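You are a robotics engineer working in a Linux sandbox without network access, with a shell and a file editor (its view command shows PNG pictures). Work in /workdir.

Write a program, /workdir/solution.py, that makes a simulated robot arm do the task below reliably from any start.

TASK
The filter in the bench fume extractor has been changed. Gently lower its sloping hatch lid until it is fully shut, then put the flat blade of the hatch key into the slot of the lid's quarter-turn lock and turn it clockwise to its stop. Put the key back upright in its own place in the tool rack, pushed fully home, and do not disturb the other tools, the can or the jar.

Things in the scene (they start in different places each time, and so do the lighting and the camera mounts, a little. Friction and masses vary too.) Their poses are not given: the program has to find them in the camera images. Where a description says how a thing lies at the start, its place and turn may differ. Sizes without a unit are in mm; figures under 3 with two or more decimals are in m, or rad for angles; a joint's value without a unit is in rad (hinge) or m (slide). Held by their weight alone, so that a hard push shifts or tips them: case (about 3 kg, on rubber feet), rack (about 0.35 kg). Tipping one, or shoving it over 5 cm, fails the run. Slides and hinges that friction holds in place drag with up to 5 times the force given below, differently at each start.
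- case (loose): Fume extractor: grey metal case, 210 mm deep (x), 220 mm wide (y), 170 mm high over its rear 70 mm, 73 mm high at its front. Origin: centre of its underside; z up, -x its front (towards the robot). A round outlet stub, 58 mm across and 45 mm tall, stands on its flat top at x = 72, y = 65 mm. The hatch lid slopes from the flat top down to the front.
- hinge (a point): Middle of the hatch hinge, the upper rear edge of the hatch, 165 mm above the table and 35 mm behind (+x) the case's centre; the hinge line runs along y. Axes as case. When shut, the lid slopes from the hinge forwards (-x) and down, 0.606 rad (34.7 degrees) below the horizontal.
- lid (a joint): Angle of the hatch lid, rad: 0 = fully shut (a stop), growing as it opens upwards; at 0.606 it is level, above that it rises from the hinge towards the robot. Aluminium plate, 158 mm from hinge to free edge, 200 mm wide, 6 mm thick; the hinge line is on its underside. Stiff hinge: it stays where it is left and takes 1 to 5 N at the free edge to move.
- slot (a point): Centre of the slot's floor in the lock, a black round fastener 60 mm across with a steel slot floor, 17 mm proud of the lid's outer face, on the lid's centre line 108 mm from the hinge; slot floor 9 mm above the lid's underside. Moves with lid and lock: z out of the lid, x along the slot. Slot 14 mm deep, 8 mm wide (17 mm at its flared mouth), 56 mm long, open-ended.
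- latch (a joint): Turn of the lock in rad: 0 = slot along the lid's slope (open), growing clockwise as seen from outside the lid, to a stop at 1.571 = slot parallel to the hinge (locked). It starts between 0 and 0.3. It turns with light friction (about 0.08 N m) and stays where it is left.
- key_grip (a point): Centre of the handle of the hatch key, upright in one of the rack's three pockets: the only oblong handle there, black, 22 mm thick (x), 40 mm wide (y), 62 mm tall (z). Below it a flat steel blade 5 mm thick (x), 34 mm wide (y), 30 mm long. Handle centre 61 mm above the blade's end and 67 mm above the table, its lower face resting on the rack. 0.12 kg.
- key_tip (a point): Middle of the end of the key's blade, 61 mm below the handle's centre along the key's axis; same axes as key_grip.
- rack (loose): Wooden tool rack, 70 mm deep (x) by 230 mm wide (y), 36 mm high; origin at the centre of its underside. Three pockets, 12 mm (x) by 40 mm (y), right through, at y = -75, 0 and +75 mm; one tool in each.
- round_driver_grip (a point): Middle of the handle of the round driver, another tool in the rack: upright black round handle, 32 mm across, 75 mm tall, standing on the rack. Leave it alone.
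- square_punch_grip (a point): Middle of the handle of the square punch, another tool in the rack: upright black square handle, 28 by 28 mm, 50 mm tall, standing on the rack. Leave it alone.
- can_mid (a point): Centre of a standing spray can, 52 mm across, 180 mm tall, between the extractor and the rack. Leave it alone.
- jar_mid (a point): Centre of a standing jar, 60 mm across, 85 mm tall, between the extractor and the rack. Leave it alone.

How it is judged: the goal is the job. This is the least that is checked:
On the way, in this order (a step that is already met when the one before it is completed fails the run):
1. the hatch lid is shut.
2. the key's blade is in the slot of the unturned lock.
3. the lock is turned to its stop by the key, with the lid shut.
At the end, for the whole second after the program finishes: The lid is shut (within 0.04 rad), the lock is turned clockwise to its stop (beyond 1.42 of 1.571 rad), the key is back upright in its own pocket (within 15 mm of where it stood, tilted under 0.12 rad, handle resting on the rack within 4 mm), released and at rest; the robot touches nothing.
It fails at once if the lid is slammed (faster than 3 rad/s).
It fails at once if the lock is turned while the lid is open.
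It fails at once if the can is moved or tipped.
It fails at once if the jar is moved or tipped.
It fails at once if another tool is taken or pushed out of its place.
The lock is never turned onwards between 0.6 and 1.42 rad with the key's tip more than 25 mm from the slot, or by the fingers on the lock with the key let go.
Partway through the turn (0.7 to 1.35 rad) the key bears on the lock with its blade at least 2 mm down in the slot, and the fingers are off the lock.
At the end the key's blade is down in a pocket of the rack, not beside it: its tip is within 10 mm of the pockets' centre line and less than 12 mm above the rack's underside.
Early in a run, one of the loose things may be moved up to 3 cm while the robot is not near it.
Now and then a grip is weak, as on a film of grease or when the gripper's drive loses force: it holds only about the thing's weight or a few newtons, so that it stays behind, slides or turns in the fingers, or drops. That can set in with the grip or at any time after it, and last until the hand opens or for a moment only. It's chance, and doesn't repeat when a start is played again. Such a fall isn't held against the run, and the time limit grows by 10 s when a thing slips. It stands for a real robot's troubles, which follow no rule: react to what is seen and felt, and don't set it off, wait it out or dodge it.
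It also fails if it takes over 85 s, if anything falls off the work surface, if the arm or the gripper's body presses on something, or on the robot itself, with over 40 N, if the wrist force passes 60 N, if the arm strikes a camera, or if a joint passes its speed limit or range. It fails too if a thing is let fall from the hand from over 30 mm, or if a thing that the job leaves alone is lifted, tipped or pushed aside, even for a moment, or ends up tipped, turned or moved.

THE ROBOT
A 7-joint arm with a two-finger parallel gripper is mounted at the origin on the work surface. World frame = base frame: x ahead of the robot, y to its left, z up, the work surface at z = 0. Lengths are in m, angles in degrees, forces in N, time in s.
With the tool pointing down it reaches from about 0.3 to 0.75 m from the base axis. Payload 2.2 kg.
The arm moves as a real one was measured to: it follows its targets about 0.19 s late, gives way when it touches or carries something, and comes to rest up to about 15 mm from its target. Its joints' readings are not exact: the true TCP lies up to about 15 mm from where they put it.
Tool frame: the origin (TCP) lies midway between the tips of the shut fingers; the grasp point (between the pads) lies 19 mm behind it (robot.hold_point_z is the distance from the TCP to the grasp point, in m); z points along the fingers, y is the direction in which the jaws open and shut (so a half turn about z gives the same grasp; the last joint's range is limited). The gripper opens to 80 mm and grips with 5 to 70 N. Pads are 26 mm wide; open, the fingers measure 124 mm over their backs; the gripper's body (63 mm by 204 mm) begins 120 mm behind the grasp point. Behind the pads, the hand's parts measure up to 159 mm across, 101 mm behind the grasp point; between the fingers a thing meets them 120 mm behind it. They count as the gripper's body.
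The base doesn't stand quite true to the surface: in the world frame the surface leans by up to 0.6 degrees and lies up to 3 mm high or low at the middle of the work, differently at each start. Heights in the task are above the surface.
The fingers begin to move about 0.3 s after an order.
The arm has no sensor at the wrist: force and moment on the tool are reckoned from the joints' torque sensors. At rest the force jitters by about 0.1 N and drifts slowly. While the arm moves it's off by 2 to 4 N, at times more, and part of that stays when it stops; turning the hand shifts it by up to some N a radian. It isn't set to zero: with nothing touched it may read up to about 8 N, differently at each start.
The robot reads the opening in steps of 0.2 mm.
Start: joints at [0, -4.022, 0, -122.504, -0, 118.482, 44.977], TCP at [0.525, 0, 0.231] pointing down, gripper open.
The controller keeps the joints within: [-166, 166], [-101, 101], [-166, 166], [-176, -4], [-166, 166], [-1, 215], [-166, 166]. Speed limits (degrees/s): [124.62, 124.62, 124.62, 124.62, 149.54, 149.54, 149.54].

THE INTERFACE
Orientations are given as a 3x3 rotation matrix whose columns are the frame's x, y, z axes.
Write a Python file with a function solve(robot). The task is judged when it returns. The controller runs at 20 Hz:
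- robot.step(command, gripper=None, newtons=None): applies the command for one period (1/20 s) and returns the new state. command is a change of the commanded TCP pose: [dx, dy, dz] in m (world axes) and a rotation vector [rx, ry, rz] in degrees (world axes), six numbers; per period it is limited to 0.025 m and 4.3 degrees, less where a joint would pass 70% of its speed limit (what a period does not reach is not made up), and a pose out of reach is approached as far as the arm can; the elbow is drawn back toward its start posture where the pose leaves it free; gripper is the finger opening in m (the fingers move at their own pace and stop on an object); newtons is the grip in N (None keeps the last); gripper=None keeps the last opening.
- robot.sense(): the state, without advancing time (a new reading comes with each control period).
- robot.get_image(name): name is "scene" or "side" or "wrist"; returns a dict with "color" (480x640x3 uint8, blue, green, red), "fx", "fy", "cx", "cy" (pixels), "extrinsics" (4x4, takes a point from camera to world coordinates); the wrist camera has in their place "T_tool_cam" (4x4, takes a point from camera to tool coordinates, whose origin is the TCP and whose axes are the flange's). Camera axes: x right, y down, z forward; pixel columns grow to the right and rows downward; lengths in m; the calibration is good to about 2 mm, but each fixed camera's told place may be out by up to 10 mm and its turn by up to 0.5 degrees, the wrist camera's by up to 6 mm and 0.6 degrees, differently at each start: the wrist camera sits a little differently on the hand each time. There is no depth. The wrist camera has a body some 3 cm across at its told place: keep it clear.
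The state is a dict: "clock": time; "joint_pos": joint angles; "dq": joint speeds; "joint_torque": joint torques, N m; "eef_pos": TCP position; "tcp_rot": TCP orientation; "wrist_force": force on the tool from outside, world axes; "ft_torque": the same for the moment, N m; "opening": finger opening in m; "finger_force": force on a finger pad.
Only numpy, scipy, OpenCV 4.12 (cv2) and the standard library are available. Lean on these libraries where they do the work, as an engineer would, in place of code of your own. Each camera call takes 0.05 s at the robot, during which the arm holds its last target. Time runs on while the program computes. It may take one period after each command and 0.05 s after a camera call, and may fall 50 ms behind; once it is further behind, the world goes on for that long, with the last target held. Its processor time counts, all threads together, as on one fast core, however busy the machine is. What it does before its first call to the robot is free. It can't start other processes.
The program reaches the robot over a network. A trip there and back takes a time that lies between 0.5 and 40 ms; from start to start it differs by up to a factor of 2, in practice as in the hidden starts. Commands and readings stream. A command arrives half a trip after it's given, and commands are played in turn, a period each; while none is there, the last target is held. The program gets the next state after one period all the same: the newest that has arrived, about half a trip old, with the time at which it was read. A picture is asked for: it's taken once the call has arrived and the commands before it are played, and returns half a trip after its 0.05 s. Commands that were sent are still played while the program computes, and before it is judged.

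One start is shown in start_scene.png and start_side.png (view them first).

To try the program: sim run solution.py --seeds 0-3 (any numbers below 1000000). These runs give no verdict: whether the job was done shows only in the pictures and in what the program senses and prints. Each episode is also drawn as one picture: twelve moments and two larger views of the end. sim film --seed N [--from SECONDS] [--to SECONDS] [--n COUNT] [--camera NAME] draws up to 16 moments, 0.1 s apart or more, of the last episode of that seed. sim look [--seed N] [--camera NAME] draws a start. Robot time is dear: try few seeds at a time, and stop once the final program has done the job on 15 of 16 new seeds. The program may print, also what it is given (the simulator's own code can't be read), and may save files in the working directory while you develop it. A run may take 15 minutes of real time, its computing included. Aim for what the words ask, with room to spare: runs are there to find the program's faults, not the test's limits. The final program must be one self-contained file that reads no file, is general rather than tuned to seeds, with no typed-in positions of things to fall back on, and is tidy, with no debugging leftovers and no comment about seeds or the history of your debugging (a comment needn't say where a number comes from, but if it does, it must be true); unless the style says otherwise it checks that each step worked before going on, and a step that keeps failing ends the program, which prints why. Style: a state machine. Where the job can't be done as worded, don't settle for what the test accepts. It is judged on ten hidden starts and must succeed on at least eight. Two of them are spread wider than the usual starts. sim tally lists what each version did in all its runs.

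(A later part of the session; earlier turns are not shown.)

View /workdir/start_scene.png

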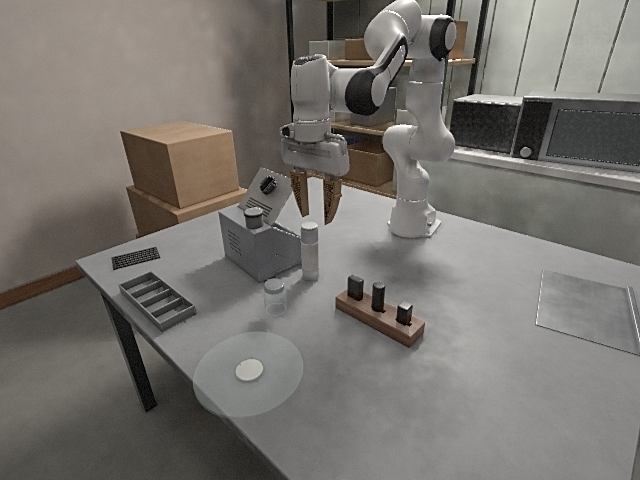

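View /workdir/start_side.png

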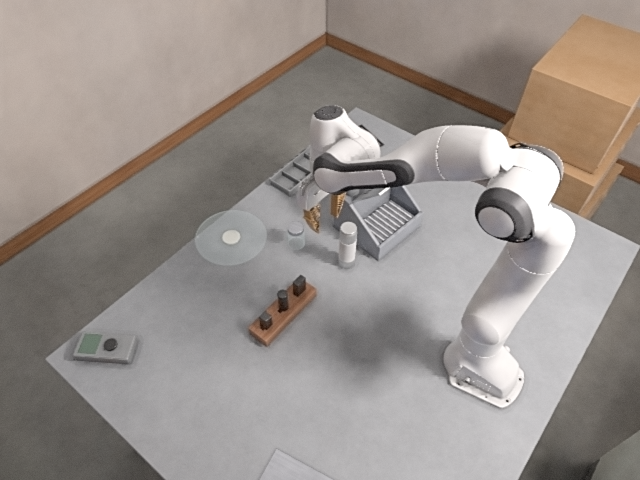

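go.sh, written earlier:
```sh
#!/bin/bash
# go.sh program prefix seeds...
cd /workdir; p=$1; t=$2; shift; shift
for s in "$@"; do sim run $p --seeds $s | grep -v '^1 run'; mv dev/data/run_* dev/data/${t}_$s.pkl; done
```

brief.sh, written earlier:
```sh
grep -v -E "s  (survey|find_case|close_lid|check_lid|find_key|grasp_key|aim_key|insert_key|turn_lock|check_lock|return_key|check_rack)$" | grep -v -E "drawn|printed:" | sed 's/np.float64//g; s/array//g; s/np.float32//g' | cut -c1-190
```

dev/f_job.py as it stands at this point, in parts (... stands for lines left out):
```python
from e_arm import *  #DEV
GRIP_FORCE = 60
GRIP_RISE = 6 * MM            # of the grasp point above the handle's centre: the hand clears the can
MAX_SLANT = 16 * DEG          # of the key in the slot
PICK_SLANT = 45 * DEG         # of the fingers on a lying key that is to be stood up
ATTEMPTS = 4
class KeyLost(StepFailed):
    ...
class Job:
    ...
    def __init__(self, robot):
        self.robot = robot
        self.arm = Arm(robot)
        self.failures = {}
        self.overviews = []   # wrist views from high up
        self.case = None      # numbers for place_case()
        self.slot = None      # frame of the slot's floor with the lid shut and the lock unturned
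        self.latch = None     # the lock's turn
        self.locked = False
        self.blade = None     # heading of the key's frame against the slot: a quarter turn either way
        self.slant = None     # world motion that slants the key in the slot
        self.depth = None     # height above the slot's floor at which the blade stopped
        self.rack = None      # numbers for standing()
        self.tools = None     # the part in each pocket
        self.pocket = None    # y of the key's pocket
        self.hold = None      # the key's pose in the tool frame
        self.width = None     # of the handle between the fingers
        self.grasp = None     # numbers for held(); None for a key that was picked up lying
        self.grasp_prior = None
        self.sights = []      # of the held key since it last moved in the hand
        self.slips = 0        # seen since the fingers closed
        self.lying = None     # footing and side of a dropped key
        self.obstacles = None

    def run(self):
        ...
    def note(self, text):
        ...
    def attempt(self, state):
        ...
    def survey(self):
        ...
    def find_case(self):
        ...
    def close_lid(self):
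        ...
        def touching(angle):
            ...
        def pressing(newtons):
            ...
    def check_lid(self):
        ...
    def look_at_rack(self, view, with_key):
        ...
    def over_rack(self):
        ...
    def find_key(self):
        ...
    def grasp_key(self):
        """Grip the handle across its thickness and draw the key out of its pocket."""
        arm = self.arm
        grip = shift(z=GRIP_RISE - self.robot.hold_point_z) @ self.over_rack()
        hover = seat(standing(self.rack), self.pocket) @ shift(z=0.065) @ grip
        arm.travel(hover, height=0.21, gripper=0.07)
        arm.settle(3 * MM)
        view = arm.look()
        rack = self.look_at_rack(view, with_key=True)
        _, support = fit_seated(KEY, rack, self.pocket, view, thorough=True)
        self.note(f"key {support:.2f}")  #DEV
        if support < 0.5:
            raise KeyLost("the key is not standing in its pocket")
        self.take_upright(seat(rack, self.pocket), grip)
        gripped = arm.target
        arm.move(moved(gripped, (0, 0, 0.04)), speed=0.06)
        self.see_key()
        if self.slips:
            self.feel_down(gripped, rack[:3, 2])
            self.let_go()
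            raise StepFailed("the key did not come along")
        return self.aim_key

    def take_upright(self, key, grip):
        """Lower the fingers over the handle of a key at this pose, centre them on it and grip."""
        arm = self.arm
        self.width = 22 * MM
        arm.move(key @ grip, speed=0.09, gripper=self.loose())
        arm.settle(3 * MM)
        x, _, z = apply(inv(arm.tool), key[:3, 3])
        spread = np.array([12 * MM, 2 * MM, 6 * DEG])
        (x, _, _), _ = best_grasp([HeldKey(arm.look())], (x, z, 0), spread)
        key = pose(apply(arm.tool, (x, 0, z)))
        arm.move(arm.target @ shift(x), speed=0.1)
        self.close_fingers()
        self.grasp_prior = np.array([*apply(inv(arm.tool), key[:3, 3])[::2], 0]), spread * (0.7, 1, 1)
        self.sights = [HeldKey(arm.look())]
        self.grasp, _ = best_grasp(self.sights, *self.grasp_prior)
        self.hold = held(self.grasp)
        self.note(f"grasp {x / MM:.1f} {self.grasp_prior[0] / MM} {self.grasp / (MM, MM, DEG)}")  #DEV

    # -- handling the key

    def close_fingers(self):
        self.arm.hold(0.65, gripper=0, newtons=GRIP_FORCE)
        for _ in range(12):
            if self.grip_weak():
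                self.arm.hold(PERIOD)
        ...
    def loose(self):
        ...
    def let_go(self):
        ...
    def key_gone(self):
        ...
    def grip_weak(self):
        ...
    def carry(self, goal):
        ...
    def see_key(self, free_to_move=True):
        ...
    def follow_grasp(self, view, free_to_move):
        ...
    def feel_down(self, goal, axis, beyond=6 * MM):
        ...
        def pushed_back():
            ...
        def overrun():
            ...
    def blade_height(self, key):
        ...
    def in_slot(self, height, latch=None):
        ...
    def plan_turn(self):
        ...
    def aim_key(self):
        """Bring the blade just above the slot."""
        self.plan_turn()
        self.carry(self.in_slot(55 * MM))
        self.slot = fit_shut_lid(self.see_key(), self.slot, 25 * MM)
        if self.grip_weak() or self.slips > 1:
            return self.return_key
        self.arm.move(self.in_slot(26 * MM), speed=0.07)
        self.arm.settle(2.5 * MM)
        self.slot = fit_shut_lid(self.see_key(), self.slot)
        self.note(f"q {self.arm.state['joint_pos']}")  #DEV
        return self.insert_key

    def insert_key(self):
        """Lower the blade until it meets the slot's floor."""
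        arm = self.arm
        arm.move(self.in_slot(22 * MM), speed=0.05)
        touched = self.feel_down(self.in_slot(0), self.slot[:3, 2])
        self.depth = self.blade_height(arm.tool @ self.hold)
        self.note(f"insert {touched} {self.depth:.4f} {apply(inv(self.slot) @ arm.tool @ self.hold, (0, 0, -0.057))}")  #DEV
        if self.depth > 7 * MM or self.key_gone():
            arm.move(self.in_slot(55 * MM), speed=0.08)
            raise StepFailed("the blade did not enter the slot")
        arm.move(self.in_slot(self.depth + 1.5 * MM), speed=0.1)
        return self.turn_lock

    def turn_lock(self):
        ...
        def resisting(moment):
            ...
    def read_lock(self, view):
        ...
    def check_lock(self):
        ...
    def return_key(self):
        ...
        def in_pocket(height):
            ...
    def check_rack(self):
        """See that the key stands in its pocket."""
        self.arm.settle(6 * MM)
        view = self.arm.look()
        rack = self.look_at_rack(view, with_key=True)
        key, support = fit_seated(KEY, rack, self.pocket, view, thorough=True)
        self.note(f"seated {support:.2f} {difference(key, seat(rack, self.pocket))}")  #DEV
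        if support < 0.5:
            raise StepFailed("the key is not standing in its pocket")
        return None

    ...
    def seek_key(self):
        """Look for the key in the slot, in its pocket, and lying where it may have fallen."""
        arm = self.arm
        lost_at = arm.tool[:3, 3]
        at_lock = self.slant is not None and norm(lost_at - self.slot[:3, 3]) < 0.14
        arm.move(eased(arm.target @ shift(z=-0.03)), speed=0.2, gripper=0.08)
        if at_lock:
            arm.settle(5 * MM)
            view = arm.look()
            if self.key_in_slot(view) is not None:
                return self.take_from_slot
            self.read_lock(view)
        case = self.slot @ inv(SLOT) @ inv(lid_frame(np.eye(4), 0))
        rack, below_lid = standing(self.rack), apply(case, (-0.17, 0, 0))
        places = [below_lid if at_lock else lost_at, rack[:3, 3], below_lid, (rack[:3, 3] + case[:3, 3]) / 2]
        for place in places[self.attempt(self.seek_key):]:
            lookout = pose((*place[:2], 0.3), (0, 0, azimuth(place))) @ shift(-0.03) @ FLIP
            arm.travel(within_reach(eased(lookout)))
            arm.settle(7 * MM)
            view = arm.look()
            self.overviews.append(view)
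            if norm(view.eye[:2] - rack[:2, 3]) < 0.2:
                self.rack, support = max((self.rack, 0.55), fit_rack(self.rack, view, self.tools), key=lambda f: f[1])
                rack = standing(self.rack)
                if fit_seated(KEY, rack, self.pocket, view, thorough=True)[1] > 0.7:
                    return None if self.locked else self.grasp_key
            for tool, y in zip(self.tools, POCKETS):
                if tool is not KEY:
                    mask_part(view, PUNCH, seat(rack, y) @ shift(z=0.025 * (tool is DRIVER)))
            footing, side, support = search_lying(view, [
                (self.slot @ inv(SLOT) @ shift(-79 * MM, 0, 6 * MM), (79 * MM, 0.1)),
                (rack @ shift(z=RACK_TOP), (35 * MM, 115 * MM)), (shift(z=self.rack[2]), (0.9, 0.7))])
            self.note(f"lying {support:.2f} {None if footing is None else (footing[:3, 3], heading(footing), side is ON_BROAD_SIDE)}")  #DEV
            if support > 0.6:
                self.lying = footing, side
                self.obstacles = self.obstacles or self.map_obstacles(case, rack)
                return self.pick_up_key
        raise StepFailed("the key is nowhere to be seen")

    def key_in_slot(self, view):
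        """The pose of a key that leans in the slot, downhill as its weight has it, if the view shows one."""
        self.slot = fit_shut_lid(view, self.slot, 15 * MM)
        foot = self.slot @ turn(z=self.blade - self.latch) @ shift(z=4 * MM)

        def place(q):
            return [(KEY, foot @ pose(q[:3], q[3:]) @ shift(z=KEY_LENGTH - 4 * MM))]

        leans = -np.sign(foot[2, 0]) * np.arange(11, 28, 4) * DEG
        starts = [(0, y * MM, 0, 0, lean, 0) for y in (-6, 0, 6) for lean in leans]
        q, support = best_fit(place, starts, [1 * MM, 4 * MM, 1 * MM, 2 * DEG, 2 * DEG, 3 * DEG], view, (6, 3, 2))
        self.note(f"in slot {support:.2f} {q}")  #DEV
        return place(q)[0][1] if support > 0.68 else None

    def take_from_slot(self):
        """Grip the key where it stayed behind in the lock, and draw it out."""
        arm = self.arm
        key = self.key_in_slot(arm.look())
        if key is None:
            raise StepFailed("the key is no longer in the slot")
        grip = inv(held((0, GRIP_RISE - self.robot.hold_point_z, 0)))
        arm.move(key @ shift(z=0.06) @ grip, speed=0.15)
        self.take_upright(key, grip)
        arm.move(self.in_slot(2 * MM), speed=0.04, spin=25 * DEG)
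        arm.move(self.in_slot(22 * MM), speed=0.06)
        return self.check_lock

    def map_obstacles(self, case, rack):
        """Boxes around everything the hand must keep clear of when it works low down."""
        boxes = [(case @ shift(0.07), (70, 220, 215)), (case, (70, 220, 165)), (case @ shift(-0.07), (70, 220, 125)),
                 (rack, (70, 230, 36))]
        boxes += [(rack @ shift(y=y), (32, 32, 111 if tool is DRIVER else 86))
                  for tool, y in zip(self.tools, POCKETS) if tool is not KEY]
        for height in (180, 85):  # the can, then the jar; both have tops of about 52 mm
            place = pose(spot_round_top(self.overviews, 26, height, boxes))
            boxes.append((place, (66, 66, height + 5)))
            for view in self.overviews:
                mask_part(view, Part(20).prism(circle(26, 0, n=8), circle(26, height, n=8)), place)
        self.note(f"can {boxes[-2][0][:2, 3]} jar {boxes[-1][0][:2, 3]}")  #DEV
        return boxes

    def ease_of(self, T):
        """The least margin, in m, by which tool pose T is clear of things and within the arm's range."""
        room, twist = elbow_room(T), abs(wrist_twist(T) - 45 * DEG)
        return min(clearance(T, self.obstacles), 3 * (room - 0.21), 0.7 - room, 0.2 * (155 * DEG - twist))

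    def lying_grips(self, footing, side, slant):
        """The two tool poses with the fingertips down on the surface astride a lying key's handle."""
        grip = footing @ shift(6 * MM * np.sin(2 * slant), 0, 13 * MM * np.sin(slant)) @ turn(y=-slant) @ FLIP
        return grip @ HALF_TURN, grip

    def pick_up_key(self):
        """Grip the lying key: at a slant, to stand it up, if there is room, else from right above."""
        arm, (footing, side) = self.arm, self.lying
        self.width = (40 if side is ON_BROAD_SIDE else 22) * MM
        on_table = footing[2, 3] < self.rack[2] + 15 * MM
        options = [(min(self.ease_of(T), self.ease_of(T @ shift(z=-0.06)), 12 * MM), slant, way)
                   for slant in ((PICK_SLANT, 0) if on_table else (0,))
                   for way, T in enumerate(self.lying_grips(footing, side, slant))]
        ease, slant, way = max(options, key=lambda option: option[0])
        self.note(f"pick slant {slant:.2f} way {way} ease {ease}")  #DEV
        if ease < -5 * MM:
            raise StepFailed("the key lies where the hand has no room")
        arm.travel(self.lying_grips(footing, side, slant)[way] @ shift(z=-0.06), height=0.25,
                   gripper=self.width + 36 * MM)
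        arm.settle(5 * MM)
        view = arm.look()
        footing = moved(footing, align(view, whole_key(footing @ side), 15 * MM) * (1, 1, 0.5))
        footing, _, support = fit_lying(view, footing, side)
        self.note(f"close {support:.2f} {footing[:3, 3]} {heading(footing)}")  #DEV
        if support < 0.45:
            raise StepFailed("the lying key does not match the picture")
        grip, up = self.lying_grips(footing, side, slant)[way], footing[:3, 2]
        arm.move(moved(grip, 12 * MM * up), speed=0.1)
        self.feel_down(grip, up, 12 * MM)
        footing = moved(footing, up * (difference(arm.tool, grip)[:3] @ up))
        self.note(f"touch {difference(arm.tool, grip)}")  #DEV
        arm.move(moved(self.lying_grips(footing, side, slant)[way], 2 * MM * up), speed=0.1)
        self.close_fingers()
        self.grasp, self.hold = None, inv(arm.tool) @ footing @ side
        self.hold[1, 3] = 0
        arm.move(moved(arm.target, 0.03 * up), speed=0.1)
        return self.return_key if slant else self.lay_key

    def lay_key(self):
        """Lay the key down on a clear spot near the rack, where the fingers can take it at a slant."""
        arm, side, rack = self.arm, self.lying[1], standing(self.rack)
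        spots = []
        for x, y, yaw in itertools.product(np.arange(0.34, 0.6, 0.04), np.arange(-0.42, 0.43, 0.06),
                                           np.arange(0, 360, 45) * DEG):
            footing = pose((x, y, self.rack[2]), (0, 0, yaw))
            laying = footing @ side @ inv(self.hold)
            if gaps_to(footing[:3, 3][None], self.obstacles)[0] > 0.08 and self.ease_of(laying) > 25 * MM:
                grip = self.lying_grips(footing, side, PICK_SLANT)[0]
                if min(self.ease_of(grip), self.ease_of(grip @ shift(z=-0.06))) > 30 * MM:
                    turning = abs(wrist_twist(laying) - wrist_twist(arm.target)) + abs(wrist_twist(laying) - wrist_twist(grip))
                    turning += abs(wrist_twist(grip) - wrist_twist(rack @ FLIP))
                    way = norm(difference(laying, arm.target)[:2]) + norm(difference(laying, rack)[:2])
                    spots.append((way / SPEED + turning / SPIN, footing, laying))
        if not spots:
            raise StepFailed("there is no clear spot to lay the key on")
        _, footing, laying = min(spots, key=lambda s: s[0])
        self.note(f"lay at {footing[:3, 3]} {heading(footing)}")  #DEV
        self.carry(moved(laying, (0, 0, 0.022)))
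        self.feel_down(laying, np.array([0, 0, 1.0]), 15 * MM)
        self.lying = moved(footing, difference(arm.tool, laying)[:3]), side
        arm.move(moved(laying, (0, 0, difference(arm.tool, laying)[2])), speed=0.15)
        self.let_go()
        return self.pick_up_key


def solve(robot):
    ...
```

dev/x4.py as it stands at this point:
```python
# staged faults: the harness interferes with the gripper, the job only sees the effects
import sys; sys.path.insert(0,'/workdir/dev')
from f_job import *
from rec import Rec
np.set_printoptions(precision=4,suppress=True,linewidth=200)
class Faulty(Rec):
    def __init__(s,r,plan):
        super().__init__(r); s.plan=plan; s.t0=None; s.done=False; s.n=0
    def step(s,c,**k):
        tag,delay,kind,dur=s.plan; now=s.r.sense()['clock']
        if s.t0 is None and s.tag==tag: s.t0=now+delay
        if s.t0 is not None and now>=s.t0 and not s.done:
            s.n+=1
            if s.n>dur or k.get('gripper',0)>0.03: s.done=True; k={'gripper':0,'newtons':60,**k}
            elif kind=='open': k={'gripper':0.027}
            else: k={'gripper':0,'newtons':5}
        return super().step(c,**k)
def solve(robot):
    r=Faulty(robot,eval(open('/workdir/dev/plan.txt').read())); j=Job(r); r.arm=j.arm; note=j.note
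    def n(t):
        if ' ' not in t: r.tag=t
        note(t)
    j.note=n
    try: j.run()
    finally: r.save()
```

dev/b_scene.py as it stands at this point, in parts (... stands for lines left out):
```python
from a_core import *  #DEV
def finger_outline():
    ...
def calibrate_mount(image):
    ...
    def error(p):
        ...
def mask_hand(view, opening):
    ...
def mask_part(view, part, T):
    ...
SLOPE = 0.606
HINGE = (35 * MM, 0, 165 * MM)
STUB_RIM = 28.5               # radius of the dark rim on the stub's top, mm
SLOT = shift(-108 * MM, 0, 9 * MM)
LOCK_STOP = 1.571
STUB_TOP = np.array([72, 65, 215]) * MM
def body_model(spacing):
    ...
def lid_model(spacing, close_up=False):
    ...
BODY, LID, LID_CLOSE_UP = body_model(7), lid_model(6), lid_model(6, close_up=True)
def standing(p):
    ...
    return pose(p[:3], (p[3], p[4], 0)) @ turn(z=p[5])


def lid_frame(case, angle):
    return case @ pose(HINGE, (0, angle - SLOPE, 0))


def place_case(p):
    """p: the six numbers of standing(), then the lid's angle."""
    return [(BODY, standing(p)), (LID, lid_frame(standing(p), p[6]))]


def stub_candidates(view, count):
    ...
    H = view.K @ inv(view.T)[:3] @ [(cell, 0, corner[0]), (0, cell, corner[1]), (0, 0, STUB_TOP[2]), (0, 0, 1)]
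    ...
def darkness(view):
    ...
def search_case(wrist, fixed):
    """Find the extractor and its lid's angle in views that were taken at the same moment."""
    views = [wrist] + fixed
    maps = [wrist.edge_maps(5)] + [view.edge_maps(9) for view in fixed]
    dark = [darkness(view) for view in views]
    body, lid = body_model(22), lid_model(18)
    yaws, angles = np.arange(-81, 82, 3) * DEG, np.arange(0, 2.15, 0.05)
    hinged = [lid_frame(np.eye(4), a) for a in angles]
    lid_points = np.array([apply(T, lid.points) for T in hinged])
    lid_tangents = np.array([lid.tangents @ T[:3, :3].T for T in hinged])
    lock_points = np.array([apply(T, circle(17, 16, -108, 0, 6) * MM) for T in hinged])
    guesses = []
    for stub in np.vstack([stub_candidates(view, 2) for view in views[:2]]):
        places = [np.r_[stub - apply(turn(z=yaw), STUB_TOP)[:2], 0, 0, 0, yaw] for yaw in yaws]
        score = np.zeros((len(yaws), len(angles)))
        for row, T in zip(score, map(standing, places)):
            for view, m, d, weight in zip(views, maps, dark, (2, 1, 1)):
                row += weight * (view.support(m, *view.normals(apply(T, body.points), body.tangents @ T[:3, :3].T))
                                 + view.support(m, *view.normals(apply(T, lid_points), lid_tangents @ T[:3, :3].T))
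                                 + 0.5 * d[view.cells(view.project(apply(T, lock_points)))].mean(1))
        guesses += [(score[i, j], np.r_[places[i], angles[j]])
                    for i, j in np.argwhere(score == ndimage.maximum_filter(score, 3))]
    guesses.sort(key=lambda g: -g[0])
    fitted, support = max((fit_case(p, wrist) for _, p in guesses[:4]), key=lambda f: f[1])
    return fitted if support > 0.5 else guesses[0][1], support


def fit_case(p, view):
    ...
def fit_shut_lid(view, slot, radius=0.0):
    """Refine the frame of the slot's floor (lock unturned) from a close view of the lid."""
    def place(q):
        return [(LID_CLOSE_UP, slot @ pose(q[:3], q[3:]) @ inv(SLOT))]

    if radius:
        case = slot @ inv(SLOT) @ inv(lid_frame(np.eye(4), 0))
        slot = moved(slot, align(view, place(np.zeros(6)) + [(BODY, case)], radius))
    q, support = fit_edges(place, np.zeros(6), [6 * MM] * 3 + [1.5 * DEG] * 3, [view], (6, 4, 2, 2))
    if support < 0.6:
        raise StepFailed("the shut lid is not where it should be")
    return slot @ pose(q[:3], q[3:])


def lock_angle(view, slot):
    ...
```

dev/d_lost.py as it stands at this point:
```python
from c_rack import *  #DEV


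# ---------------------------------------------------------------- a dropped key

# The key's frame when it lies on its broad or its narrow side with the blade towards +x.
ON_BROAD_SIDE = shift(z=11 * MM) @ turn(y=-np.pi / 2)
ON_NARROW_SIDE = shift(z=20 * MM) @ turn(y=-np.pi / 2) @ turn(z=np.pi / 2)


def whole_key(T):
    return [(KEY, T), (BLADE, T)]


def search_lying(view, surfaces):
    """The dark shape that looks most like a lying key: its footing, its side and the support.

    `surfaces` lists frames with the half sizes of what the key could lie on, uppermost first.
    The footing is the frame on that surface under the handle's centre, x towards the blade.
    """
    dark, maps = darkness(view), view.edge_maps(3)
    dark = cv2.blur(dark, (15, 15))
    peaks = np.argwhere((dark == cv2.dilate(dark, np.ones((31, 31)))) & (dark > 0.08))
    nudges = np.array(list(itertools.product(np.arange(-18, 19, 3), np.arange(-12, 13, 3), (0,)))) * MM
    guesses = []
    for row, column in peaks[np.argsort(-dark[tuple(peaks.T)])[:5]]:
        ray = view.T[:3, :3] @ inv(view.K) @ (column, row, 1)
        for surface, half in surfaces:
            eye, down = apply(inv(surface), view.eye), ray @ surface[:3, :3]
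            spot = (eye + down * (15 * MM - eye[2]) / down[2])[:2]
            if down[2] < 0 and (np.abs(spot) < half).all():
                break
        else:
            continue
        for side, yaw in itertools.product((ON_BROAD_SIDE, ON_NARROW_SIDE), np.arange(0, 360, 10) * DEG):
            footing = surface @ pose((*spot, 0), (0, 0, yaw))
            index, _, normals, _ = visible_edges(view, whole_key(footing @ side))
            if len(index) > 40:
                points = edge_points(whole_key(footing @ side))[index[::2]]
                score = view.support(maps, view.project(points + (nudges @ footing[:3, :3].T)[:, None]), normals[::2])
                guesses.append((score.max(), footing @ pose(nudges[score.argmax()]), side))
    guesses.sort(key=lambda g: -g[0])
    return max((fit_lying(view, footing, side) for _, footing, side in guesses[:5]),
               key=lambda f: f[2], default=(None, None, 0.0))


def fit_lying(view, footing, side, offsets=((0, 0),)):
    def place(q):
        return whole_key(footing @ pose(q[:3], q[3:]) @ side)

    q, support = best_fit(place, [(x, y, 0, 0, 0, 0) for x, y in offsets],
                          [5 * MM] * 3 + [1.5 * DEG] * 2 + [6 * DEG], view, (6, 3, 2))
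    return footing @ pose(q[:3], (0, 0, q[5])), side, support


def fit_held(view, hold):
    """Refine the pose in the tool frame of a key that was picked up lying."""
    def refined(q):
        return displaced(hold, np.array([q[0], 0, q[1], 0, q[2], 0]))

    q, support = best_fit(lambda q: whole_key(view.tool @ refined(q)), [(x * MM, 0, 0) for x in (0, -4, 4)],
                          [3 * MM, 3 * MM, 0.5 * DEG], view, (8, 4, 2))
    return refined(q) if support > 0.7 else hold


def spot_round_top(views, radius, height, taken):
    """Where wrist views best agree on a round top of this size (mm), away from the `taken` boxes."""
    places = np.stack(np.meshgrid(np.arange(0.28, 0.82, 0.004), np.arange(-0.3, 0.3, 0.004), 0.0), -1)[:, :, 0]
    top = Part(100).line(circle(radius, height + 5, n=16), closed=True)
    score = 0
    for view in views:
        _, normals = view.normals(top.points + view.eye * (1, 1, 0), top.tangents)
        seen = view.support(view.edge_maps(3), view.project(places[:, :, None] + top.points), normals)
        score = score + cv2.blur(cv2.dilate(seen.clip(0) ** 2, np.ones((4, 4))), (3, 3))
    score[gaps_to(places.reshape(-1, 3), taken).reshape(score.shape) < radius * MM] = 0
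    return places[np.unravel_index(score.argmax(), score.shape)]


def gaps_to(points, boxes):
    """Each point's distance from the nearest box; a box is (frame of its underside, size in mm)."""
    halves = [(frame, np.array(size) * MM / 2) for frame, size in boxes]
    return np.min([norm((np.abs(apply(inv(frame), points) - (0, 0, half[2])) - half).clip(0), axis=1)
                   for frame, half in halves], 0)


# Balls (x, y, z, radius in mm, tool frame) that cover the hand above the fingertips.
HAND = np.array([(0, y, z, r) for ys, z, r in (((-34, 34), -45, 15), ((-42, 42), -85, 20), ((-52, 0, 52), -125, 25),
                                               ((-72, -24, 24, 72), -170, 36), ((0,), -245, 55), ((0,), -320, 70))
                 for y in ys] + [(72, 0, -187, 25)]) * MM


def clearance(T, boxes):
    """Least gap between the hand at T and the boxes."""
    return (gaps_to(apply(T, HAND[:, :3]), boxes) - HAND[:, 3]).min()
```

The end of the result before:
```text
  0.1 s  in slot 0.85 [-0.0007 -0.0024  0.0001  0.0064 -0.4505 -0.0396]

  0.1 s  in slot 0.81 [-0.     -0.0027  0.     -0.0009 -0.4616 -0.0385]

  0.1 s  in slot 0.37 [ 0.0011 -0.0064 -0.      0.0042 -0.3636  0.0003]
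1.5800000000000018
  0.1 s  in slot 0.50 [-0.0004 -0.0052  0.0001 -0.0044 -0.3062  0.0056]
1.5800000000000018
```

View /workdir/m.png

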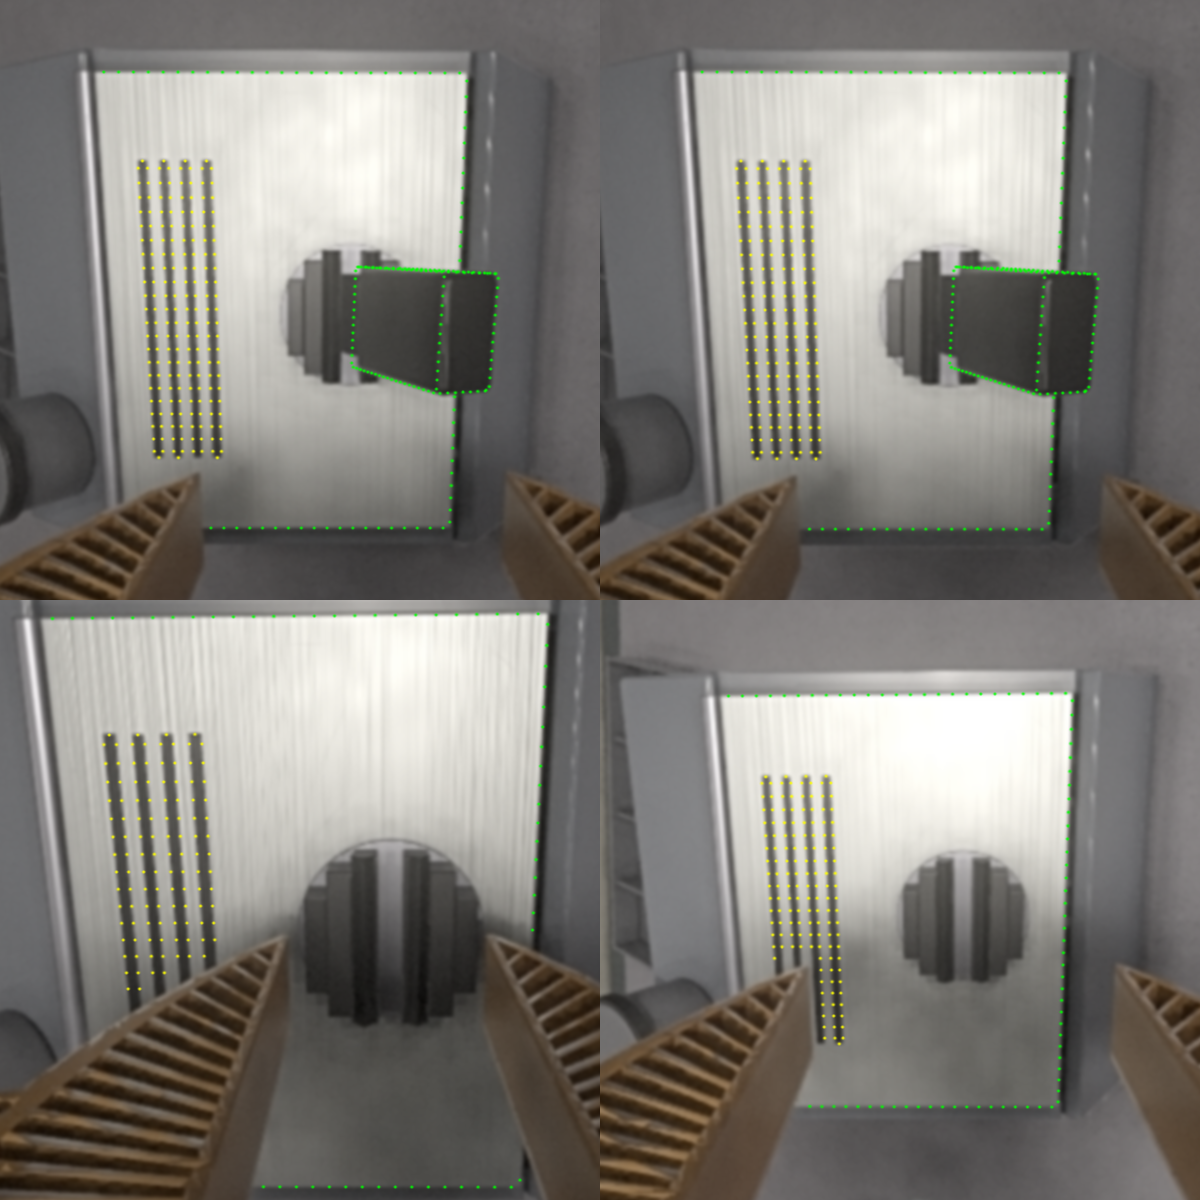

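```bash
cd /workdir/dev; python3 - <<'E'
s=open('f_job.py').read()
old=s[s.index("    def take_upright"):s.index("    # -- handling the key")]
s=s.replace(old,'''    def centre_on(self, key):
        """Centre the fingers on the handle between them. Returns the corrected place of its centre."""
        arm = self.arm
        arm.settle(3 * MM)
        x, _, z = apply(inv(arm.tool), key[:3, 3])
        (x, _, _), _ = best_grasp([HeldKey(arm.look())], (x, z, 0), (12 * MM, 2 * MM, 6 * DEG))
        centre = apply(arm.tool, (x, 0, z))
        arm.move(arm.target @ shift(x), speed=0.1)
        return centre

    def grip_along(self, centre):
        """Grip a handle that points along the fingers, and see how it lies in them."""
        arm = self.arm
        self.close_fingers()
        x, _, z = apply(inv(arm.tool), centre)
        self.grasp_prior = np.array([x, z, 0]), np.array([8.4 * MM, 2 * MM, 6 * DEG])
        self.sights = [HeldKey(arm.look())]
        self.grasp, _ = best_grasp(self.sights, *self.grasp_prior)
        self.hold = held(self.grasp)
        self.note(f"grasp {self.grasp_prior[0] / MM} {self.grasp / (MM, MM, DEG)}")  #DEV

''')
s=s.replace('''        self.take_upright(seat(rack, self.pocket), grip)
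''','''        self.width = 22 * MM
        arm.move(seat(rack, self.pocket) @ grip, speed=0.09, gripper=self.loose())
        self.grip_along(self.centre_on(seat(rack, self.pocket)))
''')
old=s[s.index("    def take_from_slot"):s.index("    def map_obstacles")]
s=s.replace(old,'''    def take_from_slot(self):
        """Grip the key where it stayed behind in the lock, and draw it out.

        The hand leans less than the key, which spares the elbow; the closing fingers right the key.
        """
        arm = self.arm
        lean = np.arcsin(-self.leaning[:3, 0] @ self.slot[:3, 2])
        pivot = self.leaning @ shift(z=4 * MM - KEY_LENGTH)
        key = pivot @ turn(y=-np.clip(lean, -13 * DEG, 13 * DEG)) @ shift(z=KEY_LENGTH - 4 * MM)
        grip = inv(held((0, GRIP_RISE - self.robot.hold_point_z, 0)))
        aside = shift(6 * MM * np.sign(lean))
        if elbow_room(key @ shift(z=0.06) @ grip) < 0.205:
            raise StepFailed("the key leans where the arm cannot fold to")
        arm.move(key @ aside @ shift(z=0.06) @ grip, speed=0.15)
        arm.settle(4 * MM)
        arm.move(key @ aside @ grip, speed=0.08)
        arm.move(key @ grip, speed=0.05)
        arm.settle(3 * MM)
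        self.width = 22 * MM
        self.grip_along(key[:3, 3])
        arm.move(moved(arm.target, 22 * MM * self.slot[:3, 2]), speed=0.06)
        return self.check_lock

''')
s=s.replace('''            if self.key_in_slot(view) is not None:
''','''            self.leaning = self.key_in_slot(view)
            if self.leaning is not None:
''')
s=s.replace('''        self.lying = None ''','''        self.leaning = None   # pose of a key that stayed behind in the slot
        self.lying = None ''')
open('f_job.py','w').write(s)
E
echo "('turn_lock',3.3,'open',40)" > plan.txt; ./go.sh dev/x4.py f 20 | tail -n +14 | cut -c1-200
```

```text
     18.1 s  key 0.77
     21.2 s  grasp [  1.0502 -13.3508   0.    ] [  3.8502 -14.8508   1.7143]
     23.1 s  held [  1.4002 -12.8508  -1.7143] 1.82 [  1.9 -13.4  -1.3] 2.09 0.01992 60
     23.1 s  aim_key
     23.1 s  slant 0 room 0.407
     27.3 s  held [  1.4002 -12.8508  -1.7143] 3.29 [  1.4 -12.9  -1. ] 3.10 0.01992 60
     28.8 s  held [  1.0502 -12.3508  -1.2857] 3.44 [  1.4 -12.9  -1. ] 3.26 0.01992 60
     28.8 s  q [ -34.0007    0.2682  -15.4547 -133.9043   53.3151  141.7493  -52.7117]
     28.8 s  insert_key
     30.7 s  insert True 0.0009 [-0.0012 -0.0011  0.005 ]
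     31.1 s  turn_lock
     34.8 s  turned 1.772 [ -44.6058    2.6242   -1.4223 -133.8225   53.4515  146.6315   45.7868]
     36.2 s  check_lock
     37.6 s  check_lock failed: the key has left the fingers
     37.6 s  seek_key
     38.9 s  in slot 0.82 [ 0.0002  0.0046  0.0001 -0.0046  0.4802 -0.0309]
     38.9 s  take_from_slot
     43.7 s  grasp [ -1.4789 -12.6963   0.    ] [ -3.5789 -13.1963  -0.4286]
     44.4 s  check_lock
     46.0 s  held [ -3.5789 -13.1963  -0.4286] 3.02 [ -3.1 -14.7  -1.2] 3.05 0.01992 60
     46.0 s  latch 1.580
     46.0 s  return_key
     51.1 s  held [ -3.5789 -12.6963  -0.4286] 2.32 [ -2.6 -14.7  -1.2] 2.14 0.01992 60
     51.1 s  rack [ 0.5128  0.1784  0.0051 -0.0003 -0.0015  0.3625] 0.87
     52.9 s  held [ -3.5789 -12.6963  -0.4286] 2.72 [ -3.6 -12.7  -0.4] 2.72 0.01992 60
     52.9 s  rack [ 0.5128  0.1791  0.0051 -0.002  -0.0017  0.3647] 0.90
     56.1 s  seat [ 0.0009  0.0005 -0.0005  0.0016 -0.0049  0.0015]
     57.7 s  check_rack
     58.5 s  rack [ 0.5128  0.178   0.007  -0.0064 -0.004   0.3643] 0.91
     58.5 s  seated 0.73 [ 0.0019 -0.0027 -0.      0.0764  0.0327  0.0107]
     58.5 s  done: lid shut, lock turned, key back in its pocket
seed 20 drawn, picture: /workdir/pics/film_44_20.png
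```

```bash
cd /workdir/dev; python3 - <<'E'
s=open('x4.py').read()
s=s.replace("            else: k={'gripper':0,'newtons':5}\n        return super().step(c,**k)","""            elif kind=='weak': k={'gripper':0,'newtons':5}
            else: k={'gripper':kind}
        return s.spoof(super().step(c,**k))
    def sense(s): return s.spoof(s.r.sense())
    def spoof(s,st):
        if s.n and not s.done and isinstance(s.plan[2],float) and st['opening']>0.0205:
            st=dict(st); s.real=st['finger_force']; st['finger_force']=60.; st['opening']-=0.002
            if s.n%20==0: print('   real pad force',round(s.real,2))
        return st""")
open('x4.py','w').write(s)
E
echo "('aim_key',1.0,0.0219,1000)" > plan.txt; ./go.sh dev/x4.py g 14 | tail -n +14 | cut -c1-200
```

```text
     18.4 s  key 0.75
     21.5 s  grasp [ -0.1595 -13.5484   0.    ] [ -0.1595 -13.0484   1.2857]
     22.5 s  held [ -0.1595 -12.5484   2.1429] 1.59 [  1.3 -16.   -1.7] 1.90 0.01992 60
     22.5 s  aim_key
     22.5 s  slant 0 room 0.455
       real pad force 1.48
       real pad force 1.52
       real pad force 1.52
     27.4 s  the key has slipped in the fingers
     27.4 s  held [-3.3261 -8.0484  1.1071] 1.99 [-3.2 -8.   1.4] 3.30 0.019840000000000003 60
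       real pad force 1.52
       real pad force 1.52
     29.2 s  held [-3.3261 -8.0484  1.1071] 3.34 [-3.3 -8.   1.1] 3.34 0.019840000000000003 60
     29.2 s  q [ -25.8187    4.6749   -4.8587 -126.637    46.6422  134.7708  -42.7703]
     29.2 s  insert_key
       real pad force 1.52
       real pad force 1.52
     31.3 s  insert False -0.0070 [ 0.0003 -0.0022 -0.0029]
     31.7 s  turn_lock
       real pad force 1.43
       real pad force 3.76
       real pad force 3.84
       real pad force 1.67
     35.7 s  turned 1.865 [ -31.5151    8.7167    2.1371 -125.3081   49.6718  136.8398   46.2305]
       real pad force 3.45
       real pad force 2.4
     37.3 s  check_lock
       real pad force 1.59
       real pad force 1.59
       real pad force 1.59
     40.2 s  the key has slipped in the fingers
     40.2 s  held [ -6.8261 -15.5484   5.1429] -0.04 [ -6.8 -15.5   4.9] 2.65 0.019840000000000003 60
     40.2 s  latch 1.490
     40.2 s  aim_key
     40.2 s  slant 0 room 0.479
       real pad force 1.59
     41.8 s  held [ -6.8261 -15.5484   5.1429] 2.18 [ -1.3 -24.5   0.6] 2.80 0.019840000000000003 60
     41.8 s  return_key
       real pad force 1.59
       real pad force 1.54
       real pad force 1.5
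       real pad force 1.51
       real pad force 1.51
     46.7 s  held [ -5.1595 -18.0484   3.4286] 1.80 [ -4.8 -18.5   3.6] 2.11 0.019840000000000003 60
     46.7 s  rack [ 0.4792  0.3258  0.0048 -0.0019 -0.0013  0.5523] 0.81
       real pad force 1.51
     48.0 s  held [ -5.1595 -18.0484   3.4286] 1.94 [ -5.2 -18.    3.4] 1.93 0.019840000000000003 60
     48.0 s  rack [ 0.4793  0.3267  0.0046 -0.0012 -0.0004  0.5553] 0.82
       real pad force 1.51
       real pad force 1.51
       real pad force 1.5
     51.3 s  held [ -4.9928 -18.0484   3.7143] 1.40 [ 8.7 26.  12.1] 1.97 0.019840000000000003 60
     51.3 s  seat [-0.0001  0.0001 -0.0117  0.0054  0.0008  0.0023]
     52.8 s  grasp_key
     53.9 s  rack [ 0.4791  0.3251  0.0043 -0.0012 -0.002   0.5521] 0.90
     53.9 s  key 0.83
     56.8 s  grasp [ -0.6063 -14.3867   0.    ] [  0.4437 -14.8867  -2.1429]
     57.8 s  held [  0.7937 -15.3867  -2.1429] 2.10 [  1.4 -16.4  -2.1] 2.07 0.01992 60
     57.8 s  aim_key
     57.8 s  slant 0 room 0.434
     62.3 s  held [  0.7937 -15.3867  -2.1429] 3.27 [  0.8 -15.4  -2.1] 3.17 0.01992 60
     63.7 s  held [  0.4437 -14.8867  -1.7143] 3.45 [  1.3 -16.9  -2.1] 3.37 0.01992 60
     63.7 s  q [ -20.5685    3.7064   -8.7881 -129.7639   50.717   139.256    24.6548]
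     63.7 s  insert_key
     65.5 s  insert True 0.0010 [ 0.0002 -0.0023  0.0051]
     66.0 s  turn_lock
     67.3 s  turned 1.699 [ -27.5309    6.9609    0.1936 -128.3273   51.5164  141.9986   36.4745]
     68.5 s  check_lock
     69.9 s  held [  0.4437 -14.8867  -1.7143] 3.36 [  0.4 -14.9  -1.7] 3.26 0.01992 60
     69.9 s  latch 1.580
     69.9 s  return_key
     74.7 s  held [  0.4437 -14.8867  -1.7143] 2.16 [  1.9 -17.9  -2.5] 2.24 0.01992 60
     74.7 s  rack [ 0.4796  0.3256  0.0039 -0.0018 -0.001   0.5627] 0.91
     76.6 s  held [  0.4437 -14.8867  -1.7143] 1.99 [  1.9 -17.9  -2.5] 2.16 0.01992 60
     76.6 s  rack [ 0.4797  0.3255  0.004  -0.0025 -0.0011  0.5616] 0.84
     79.4 s  seat [-0.0002  0.0002  0.0007  0.0009 -0.0013  0.0001]
     80.9 s  check_rack
     81.7 s  rack [ 0.4793  0.3254  0.0047 -0.0036 -0.0026  0.5618] 0.85
     81.7 s  seated 0.82 [-0.0001 -0.0011 -0.     -0.0324 -0.0176  0.0064]
     81.7 s  done: lid shut, lock turned, key back in its pocket
seed 14 drawn, picture: /workdir/pics/film_45_14.png
```

```bash
cd /workdir/dev; sed 's/^    j.note=n$/    j.note=n; e=j.ease_of\n    j.ease_of=lambda T: -1 if (r.tag=="pick_up_key" and T[2,2]>-0.9 and not any(l[0]=="lay_key" for l in r.log)) else e(T)/' x4.py > x5.py
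echo "('return_key',0.0,'open',10)" > plan.txt; ./go.sh dev/x5.py g 2 | tail -n +24 | cut -c1-200
```

```text
     30.5 s  turn_lock
     34.1 s  turned 1.749 [  28.9324   -2.592     5.2093 -140.59    -58.939   148.3647   65.8593]
     35.4 s  check_lock
     36.9 s  held [ -0.0582 -12.9231  -1.2857] 3.34 [ -0.6 -12.4  -1.6] 3.26 0.01992 60
     36.9 s  latch 1.580
     36.9 s  return_key
     38.0 s  return_key failed: the key has left the fingers
     38.0 s  seek_key
     40.5 s  lying 0.68 (array([0.3414, 0.212 , 0.0066]), np.float64(-3.0701430314986116), True)
     40.5 s  can [ 0.564 -0.06 ] jar [ 0.66  -0.116]
     40.5 s  pick_up_key
     40.5 s  pick slant 0.00 way 0 ease 0.012
     43.5 s  close 0.80 [0.3412 0.2295 0.0019] -3.0058364808712486
     45.2 s  touch [ 0.0013  0.0005  0.0004  0.0006 -0.0028  0.0011]
     46.9 s  lay_key
     46.9 s  lay at [ 0.34   -0.12    0.0044] 2.356194490192345
     54.0 s  pick_up_key
     54.0 s  pick slant 0.79 way 0 ease 0.012
     56.5 s  close 0.87 [ 0.3279 -0.1218 -0.0052] 2.3604953075438906
     58.5 s  touch [-0.0018  0.0009  0.0017 -0.0058 -0.0038 -0.0055]
     60.4 s  return_key
     64.7 s  rack [ 0.5392 -0.3056  0.0032 -0.0019 -0.0015 -0.7161] 0.98
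     67.1 s  rack [ 0.5377 -0.3069 -0.0016 -0.0008  0.0007 -0.7221] 0.86
     70.6 s  seat [ 0.0034 -0.0026 -0.0036 -0.0118 -0.0094  0.0036]
     72.0 s  check_rack
     73.5 s  rack [ 0.5419 -0.3065  0.0012 -0.0004 -0.0019 -0.7186] 0.97
     73.5 s  seated 0.82 [ 0.0011 -0.0008  0.      0.0242 -0.0087 -0.0068]
     73.5 s  done: lid shut, lock turned, key back in its pocket
seed 2 drawn, picture: /workdir/pics/film_46_2.png
```

```bash
cd /workdir/dev; python3 - <<'E'
def sub(f,*pairs):
    s=open(f).read()
    for a,b in pairs:
        assert a in s,(f,a)
        s=s.replace(a,b)
    open(f,'w').write(s)
sub('f_job.py',
("self.see_key(), self.slot, 25 * MM)","self.see_key(), self.slot, 40 * MM)"),
("        touched = self.feel_down(","        self.feel_down("),
("insert {touched} ","insert "),
('''                self.rack, support = max((self.rack, 0.55), fit_rack(self.rack, view, self.tools), key=lambda f: f[1])
                rack = standing(self.rack)
''','''                fitted, support = fit_rack(self.rack, view, self.tools)
                if support > 0.55:
                    self.rack, rack = fitted, standing(fitted)
'''),
('''        boxes = [(case @ shift(0.07), (70, 220, 215)), (case, (70, 220, 165)), (case @ shift(-0.07), (70, 220, 125)),
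                 (rack, (70, 230, 36))]
''','''        boxes = [(case @ shift(0.07), (70, 220, 215)), (case, (70, 220, 165)),
                 (case @ shift(-0.07), (70, 220, 125)), (rack, (70, 230, 36))]
'''),
('''                    turning = abs(wrist_twist(laying) - wrist_twist(arm.target)) + abs(wrist_twist(laying) - wrist_twist(grip))
                    turning += abs(wrist_twist(grip) - wrist_twist(rack @ FLIP))
''','''                    twists = [wrist_twist(T) for T in (arm.target, laying, grip, rack @ FLIP)]
                    turning = np.abs(np.diff(twists)).sum()
'''),
('''        case = self.slot @ inv(SLOT) @ inv(lid_frame(np.eye(4), 0))
        rack, below''','''        case = case_under(self.slot)
        rack, below'''),
('''        """The pose of a key that leans in the slot, downhill as its weight has it, if the view shows one."""''',
 '''        """The pose of a key that leans downhill in the slot, if the view shows one."""'''),
)
sub('b_scene.py',
('''            for view, m, d, weight in zip(views, maps, dark, (2, 1, 1)):
                row += weight * (view.support(m, *view.normals(apply(T, body.points), body.tangents @ T[:3, :3].T))
                                 + view.support(m, *view.normals(apply(T, lid_points), lid_tangents @ T[:3, :3].T))
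                                 + 0.5 * d[view.cells(view.project(apply(T, lock_points)))].mean(1))
''','''            for view, m, d, weight in zip(views, maps, dark, (2, 1, 1)):
                for points, tangents in ((body.points, body.tangents), (lid_points, lid_tangents)):
                    row += weight * view.support(m, *view.normals(apply(T, points), tangents @ T[:3, :3].T))
                row += weight * 0.5 * d[view.cells(view.project(apply(T, lock_points)))].mean(1)
'''),
('''        case = slot @ inv(SLOT) @ inv(lid_frame(np.eye(4), 0))
        slot = moved(slot, align(view, place(np.zeros(6)) + [(BODY, case)], radius))
''','''        slot = moved(slot, align(view, place(np.zeros(6)) + [(BODY, case_under(slot))], radius))
'''),
('''def place_case(p):''','''def case_under(slot):
    """The case's frame, from that of the slot with the lid shut and the lock unturned."""
    return slot @ inv(lid_frame(np.eye(4), 0) @ SLOT)


def place_case(p):'''),
)
sub('d_lost.py',
('''                score = view.support(maps, view.project(points + (nudges @ footing[:3, :3].T)[:, None]), normals[::2])
''','''                pixels = view.project(points + (nudges @ footing[:3, :3].T)[:, None])
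                score = view.support(maps, pixels, normals[::2])
'''),
('''HAND = np.array([(0, y, z, r) for ys, z, r in (((-34, 34), -45, 15), ((-42, 42), -85, 20), ((-52, 0, 52), -125, 25),
                                               ((-72, -24, 24, 72), -170, 36), ((0,), -245, 55), ((0,), -320, 70))
                 for y in ys] + [(72, 0, -187, 25)]) * MM
''','''HAND = MM * np.array([
    *((0, y, -45, 15) for y in (-34, 34)), *((0, y, -85, 20) for y in (-42, 42)),               # fingers
    *((0, y, -125, 25) for y in (-52, 0, 52)), *((0, y, -170, 36) for y in (-72, -24, 24, 72)),  # body
    (0, 0, -245, 55), (0, 0, -320, 70), (72, 0, -187, 25)])                                     # wrist, camera
'''),
('''    places = np.stack(np.meshgrid(np.arange(0.28, 0.82, 0.004), np.arange(-0.3, 0.3, 0.004), 0.0), -1)[:, :, 0]
''','''    x, y = np.meshgrid(np.arange(0.28, 0.82, 0.004), np.arange(-0.3, 0.3, 0.004))
    places = np.dstack([x, y, np.zeros_like(x)])
'''))
E
cat > build.py <<'E'
head='''"""Shut the fume extractor's lid, lock it with the hatch key, and put the key back in the rack.

Things are found by fitting wire models of their known shapes to the edges in the camera
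pictures. The last look before each contact is taken with the wrist camera from close by, so
that the errors of the arm's own readings cancel, and the contact itself is made by feel.
The state machine is the class Job, at the end of the file.
"""
'''
parts=[]
for m in 'a_core b_scene c_rack d_lost e_arm f_job'.split():
    parts.append(''.join(l for l in open(f'/workdir/dev/{m}.py') if '#DEV' not in l).strip('\n'))
open('/workdir/solution.py','w').write(head+'\n\n\n'.join(parts)+'\n')
E
python3 build.py; cd ..; wc solution.py; awk 'length>115{print FILENAME":"NR": "length}' solution.py; python3 -m pyflakes solution.py 2>&1 | head; python3 - <<'E'
import ast,collections
src=open('/workdir/solution.py').read(); t=ast.parse(src)
loads=collections.Counter()
for n in ast.walk(t):
    if isinstance(n,ast.Name) and isinstance(n.ctx,ast.Load): loads[n.id]+=1
    if isinstance(n,ast.Attribute) and isinstance(n.ctx,ast.Load): loads[n.attr]+=1
for n in ast.walk(t):
    if isinstance(n,(ast.FunctionDef,ast.ClassDef)) and not loads[n.name]: print('unused def',n.name)
    if isinstance(n,ast.Attribute) and isinstance(n.ctx,ast.Store) and not loads[n.attr]: print('unused attr',n.attr)
    if isinstance(n,ast.FunctionDef):
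        l={x.id for x in ast.walk(n) if isinstance(x,ast.Name) and isinstance(x.ctx,ast.Load)}
        s={x.id for x in ast.walk(n) if isinstance(x,ast.Name) and isinstance(x.ctx,ast.Store)}|{a.arg for a in n.args.args}
        if s-l-{'_','self'}: print(n.name,s-l-{'_','self'})
for n in t.body:
    if isinstance(n,ast.Assign):
        for x in ast.walk(n):
            if isinstance(x,ast.Name) and isinstance(x.ctx,ast.Store) and not loads[x.id]: print('unused',x.id)
E
grep -n -i -E "seed|debug|DEV" solution.py; sed -n '/^class Job/,/# -- the lid/p' solution.py | head -20
```

```text
 1531  8872 70291 solution.py
search_case {'row'}
unused def solve
unused def __init__
unused def __init__
unused def __init__
unused def __init__
unused def __init__
check_rack {'key'}
lying_grips {'side'}
class Job:
    """The state machine: each state is a method that does one step, checks it and names the next.

    survey > find_case > close_lid > check_lid > find_key > grasp_key > aim_key > insert_key >
    turn_lock > check_lock > return_key > check_rack. A key that keeps slipping is put back and
    gripped anew. A lost key leads to seek_key, and from there to grasp_key if it is in its pocket,
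    to take_from_slot, or to pick_up_key (> lay_key > pick_up_key) > return_key.
    """

    def __init__(self, robot):
        self.robot = robot
        self.arm = Arm(robot)
        self.failures = {}
        self.overviews = []   # wrist views from high up
        self.case = None      # numbers for place_case()
        self.slot = None      # frame of the slot's floor with the lid shut and the lock unturned
        self.latch = None     # the lock's turn
        self.locked = False
        self.blade = None     # heading of the key's frame against the slot: a quarter turn either way
        self.slant = None     # world motion that slants the key in the slot
```

```bash
cd /workdir/dev; sed -i 's/lying_grips(self, footing, side, slant)/lying_grips(self, footing, slant)/; s/lying_grips(footing, side, /lying_grips(footing, /g; s/        key, support = fit_seated(KEY, rack, self.pocket, view, thorough=True)/        _, support = fit_seated(KEY, rack, self.pocket, view, thorough=True)/; s/ {difference(key, seat(rack, self.pocket))}//' f_job.py; python3 build.py; cd ..; grep -n "lying_grips" solution.py; sim run solution.py --seeds 100-103 | sh dev/brief.sh; ls -t pics | head -4
```

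```text
1469:    def lying_grips(self, footing, slant):
1481:                   for way, T in enumerate(self.lying_grips(footing, slant))]
1485:        arm.travel(self.lying_grips(footing, slant)[way] @ shift(z=-0.06), height=0.25,
1493:        grip, up = self.lying_grips(footing, slant)[way], footing[:3, 2]
1497:        arm.move(moved(self.lying_grips(footing, slant)[way], 2 * MM * up), speed=0.1)
1513:                grip = self.lying_grips(footing, PICK_SLANT)[0]
seed 100: ran (49.93 s, 1.72 s of it while the program computed)
  peaks (forces smoothed over 0.04 s; joint_speed as a share of its limit): {'wrist_N': 13.93, 'joint_speed': 0.68}
     48.5 s  done: lid shut, lock turned, key back in its pocket
seed 101: ran (49.1 s, 1.94 s of it while the program computed)
  peaks (forces smoothed over 0.04 s; joint_speed as a share of its limit): {'wrist_N': 17.59, 'joint_speed': 0.67}
     31.4 s  insert_key failed: the blade did not enter the slot
     37.0 s  insert_key failed: the blade did not enter the slot
     42.4 s  insert_key failed: the blade did not enter the slot
     47.8 s  insert_key failed: the blade did not enter the slot
     47.8 s  giving up: insert_key keeps failing (the blade did not enter the slot)
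seed 102: ran (48.79 s, 1.56 s of it while the program computed)
  peaks (forces smoothed over 0.04 s; joint_speed as a share of its limit): {'wrist_N': 23.61, 'joint_speed': 0.69}
     47.4 s  done: lid shut, lock turned, key back in its pocket
seed 103: ran (47.4 s, 1.55 s of it while the program computed)
  peaks (forces smoothed over 0.04 s; joint_speed as a share of its limit): {'wrist_N': 16.78, 'joint_speed': 0.47}
     46.0 s  done: lid shut, lock turned, key back in its pocket
4 run
film_50_103.png
film_50_102.png
film_50_101.png
film_50_100.png
```

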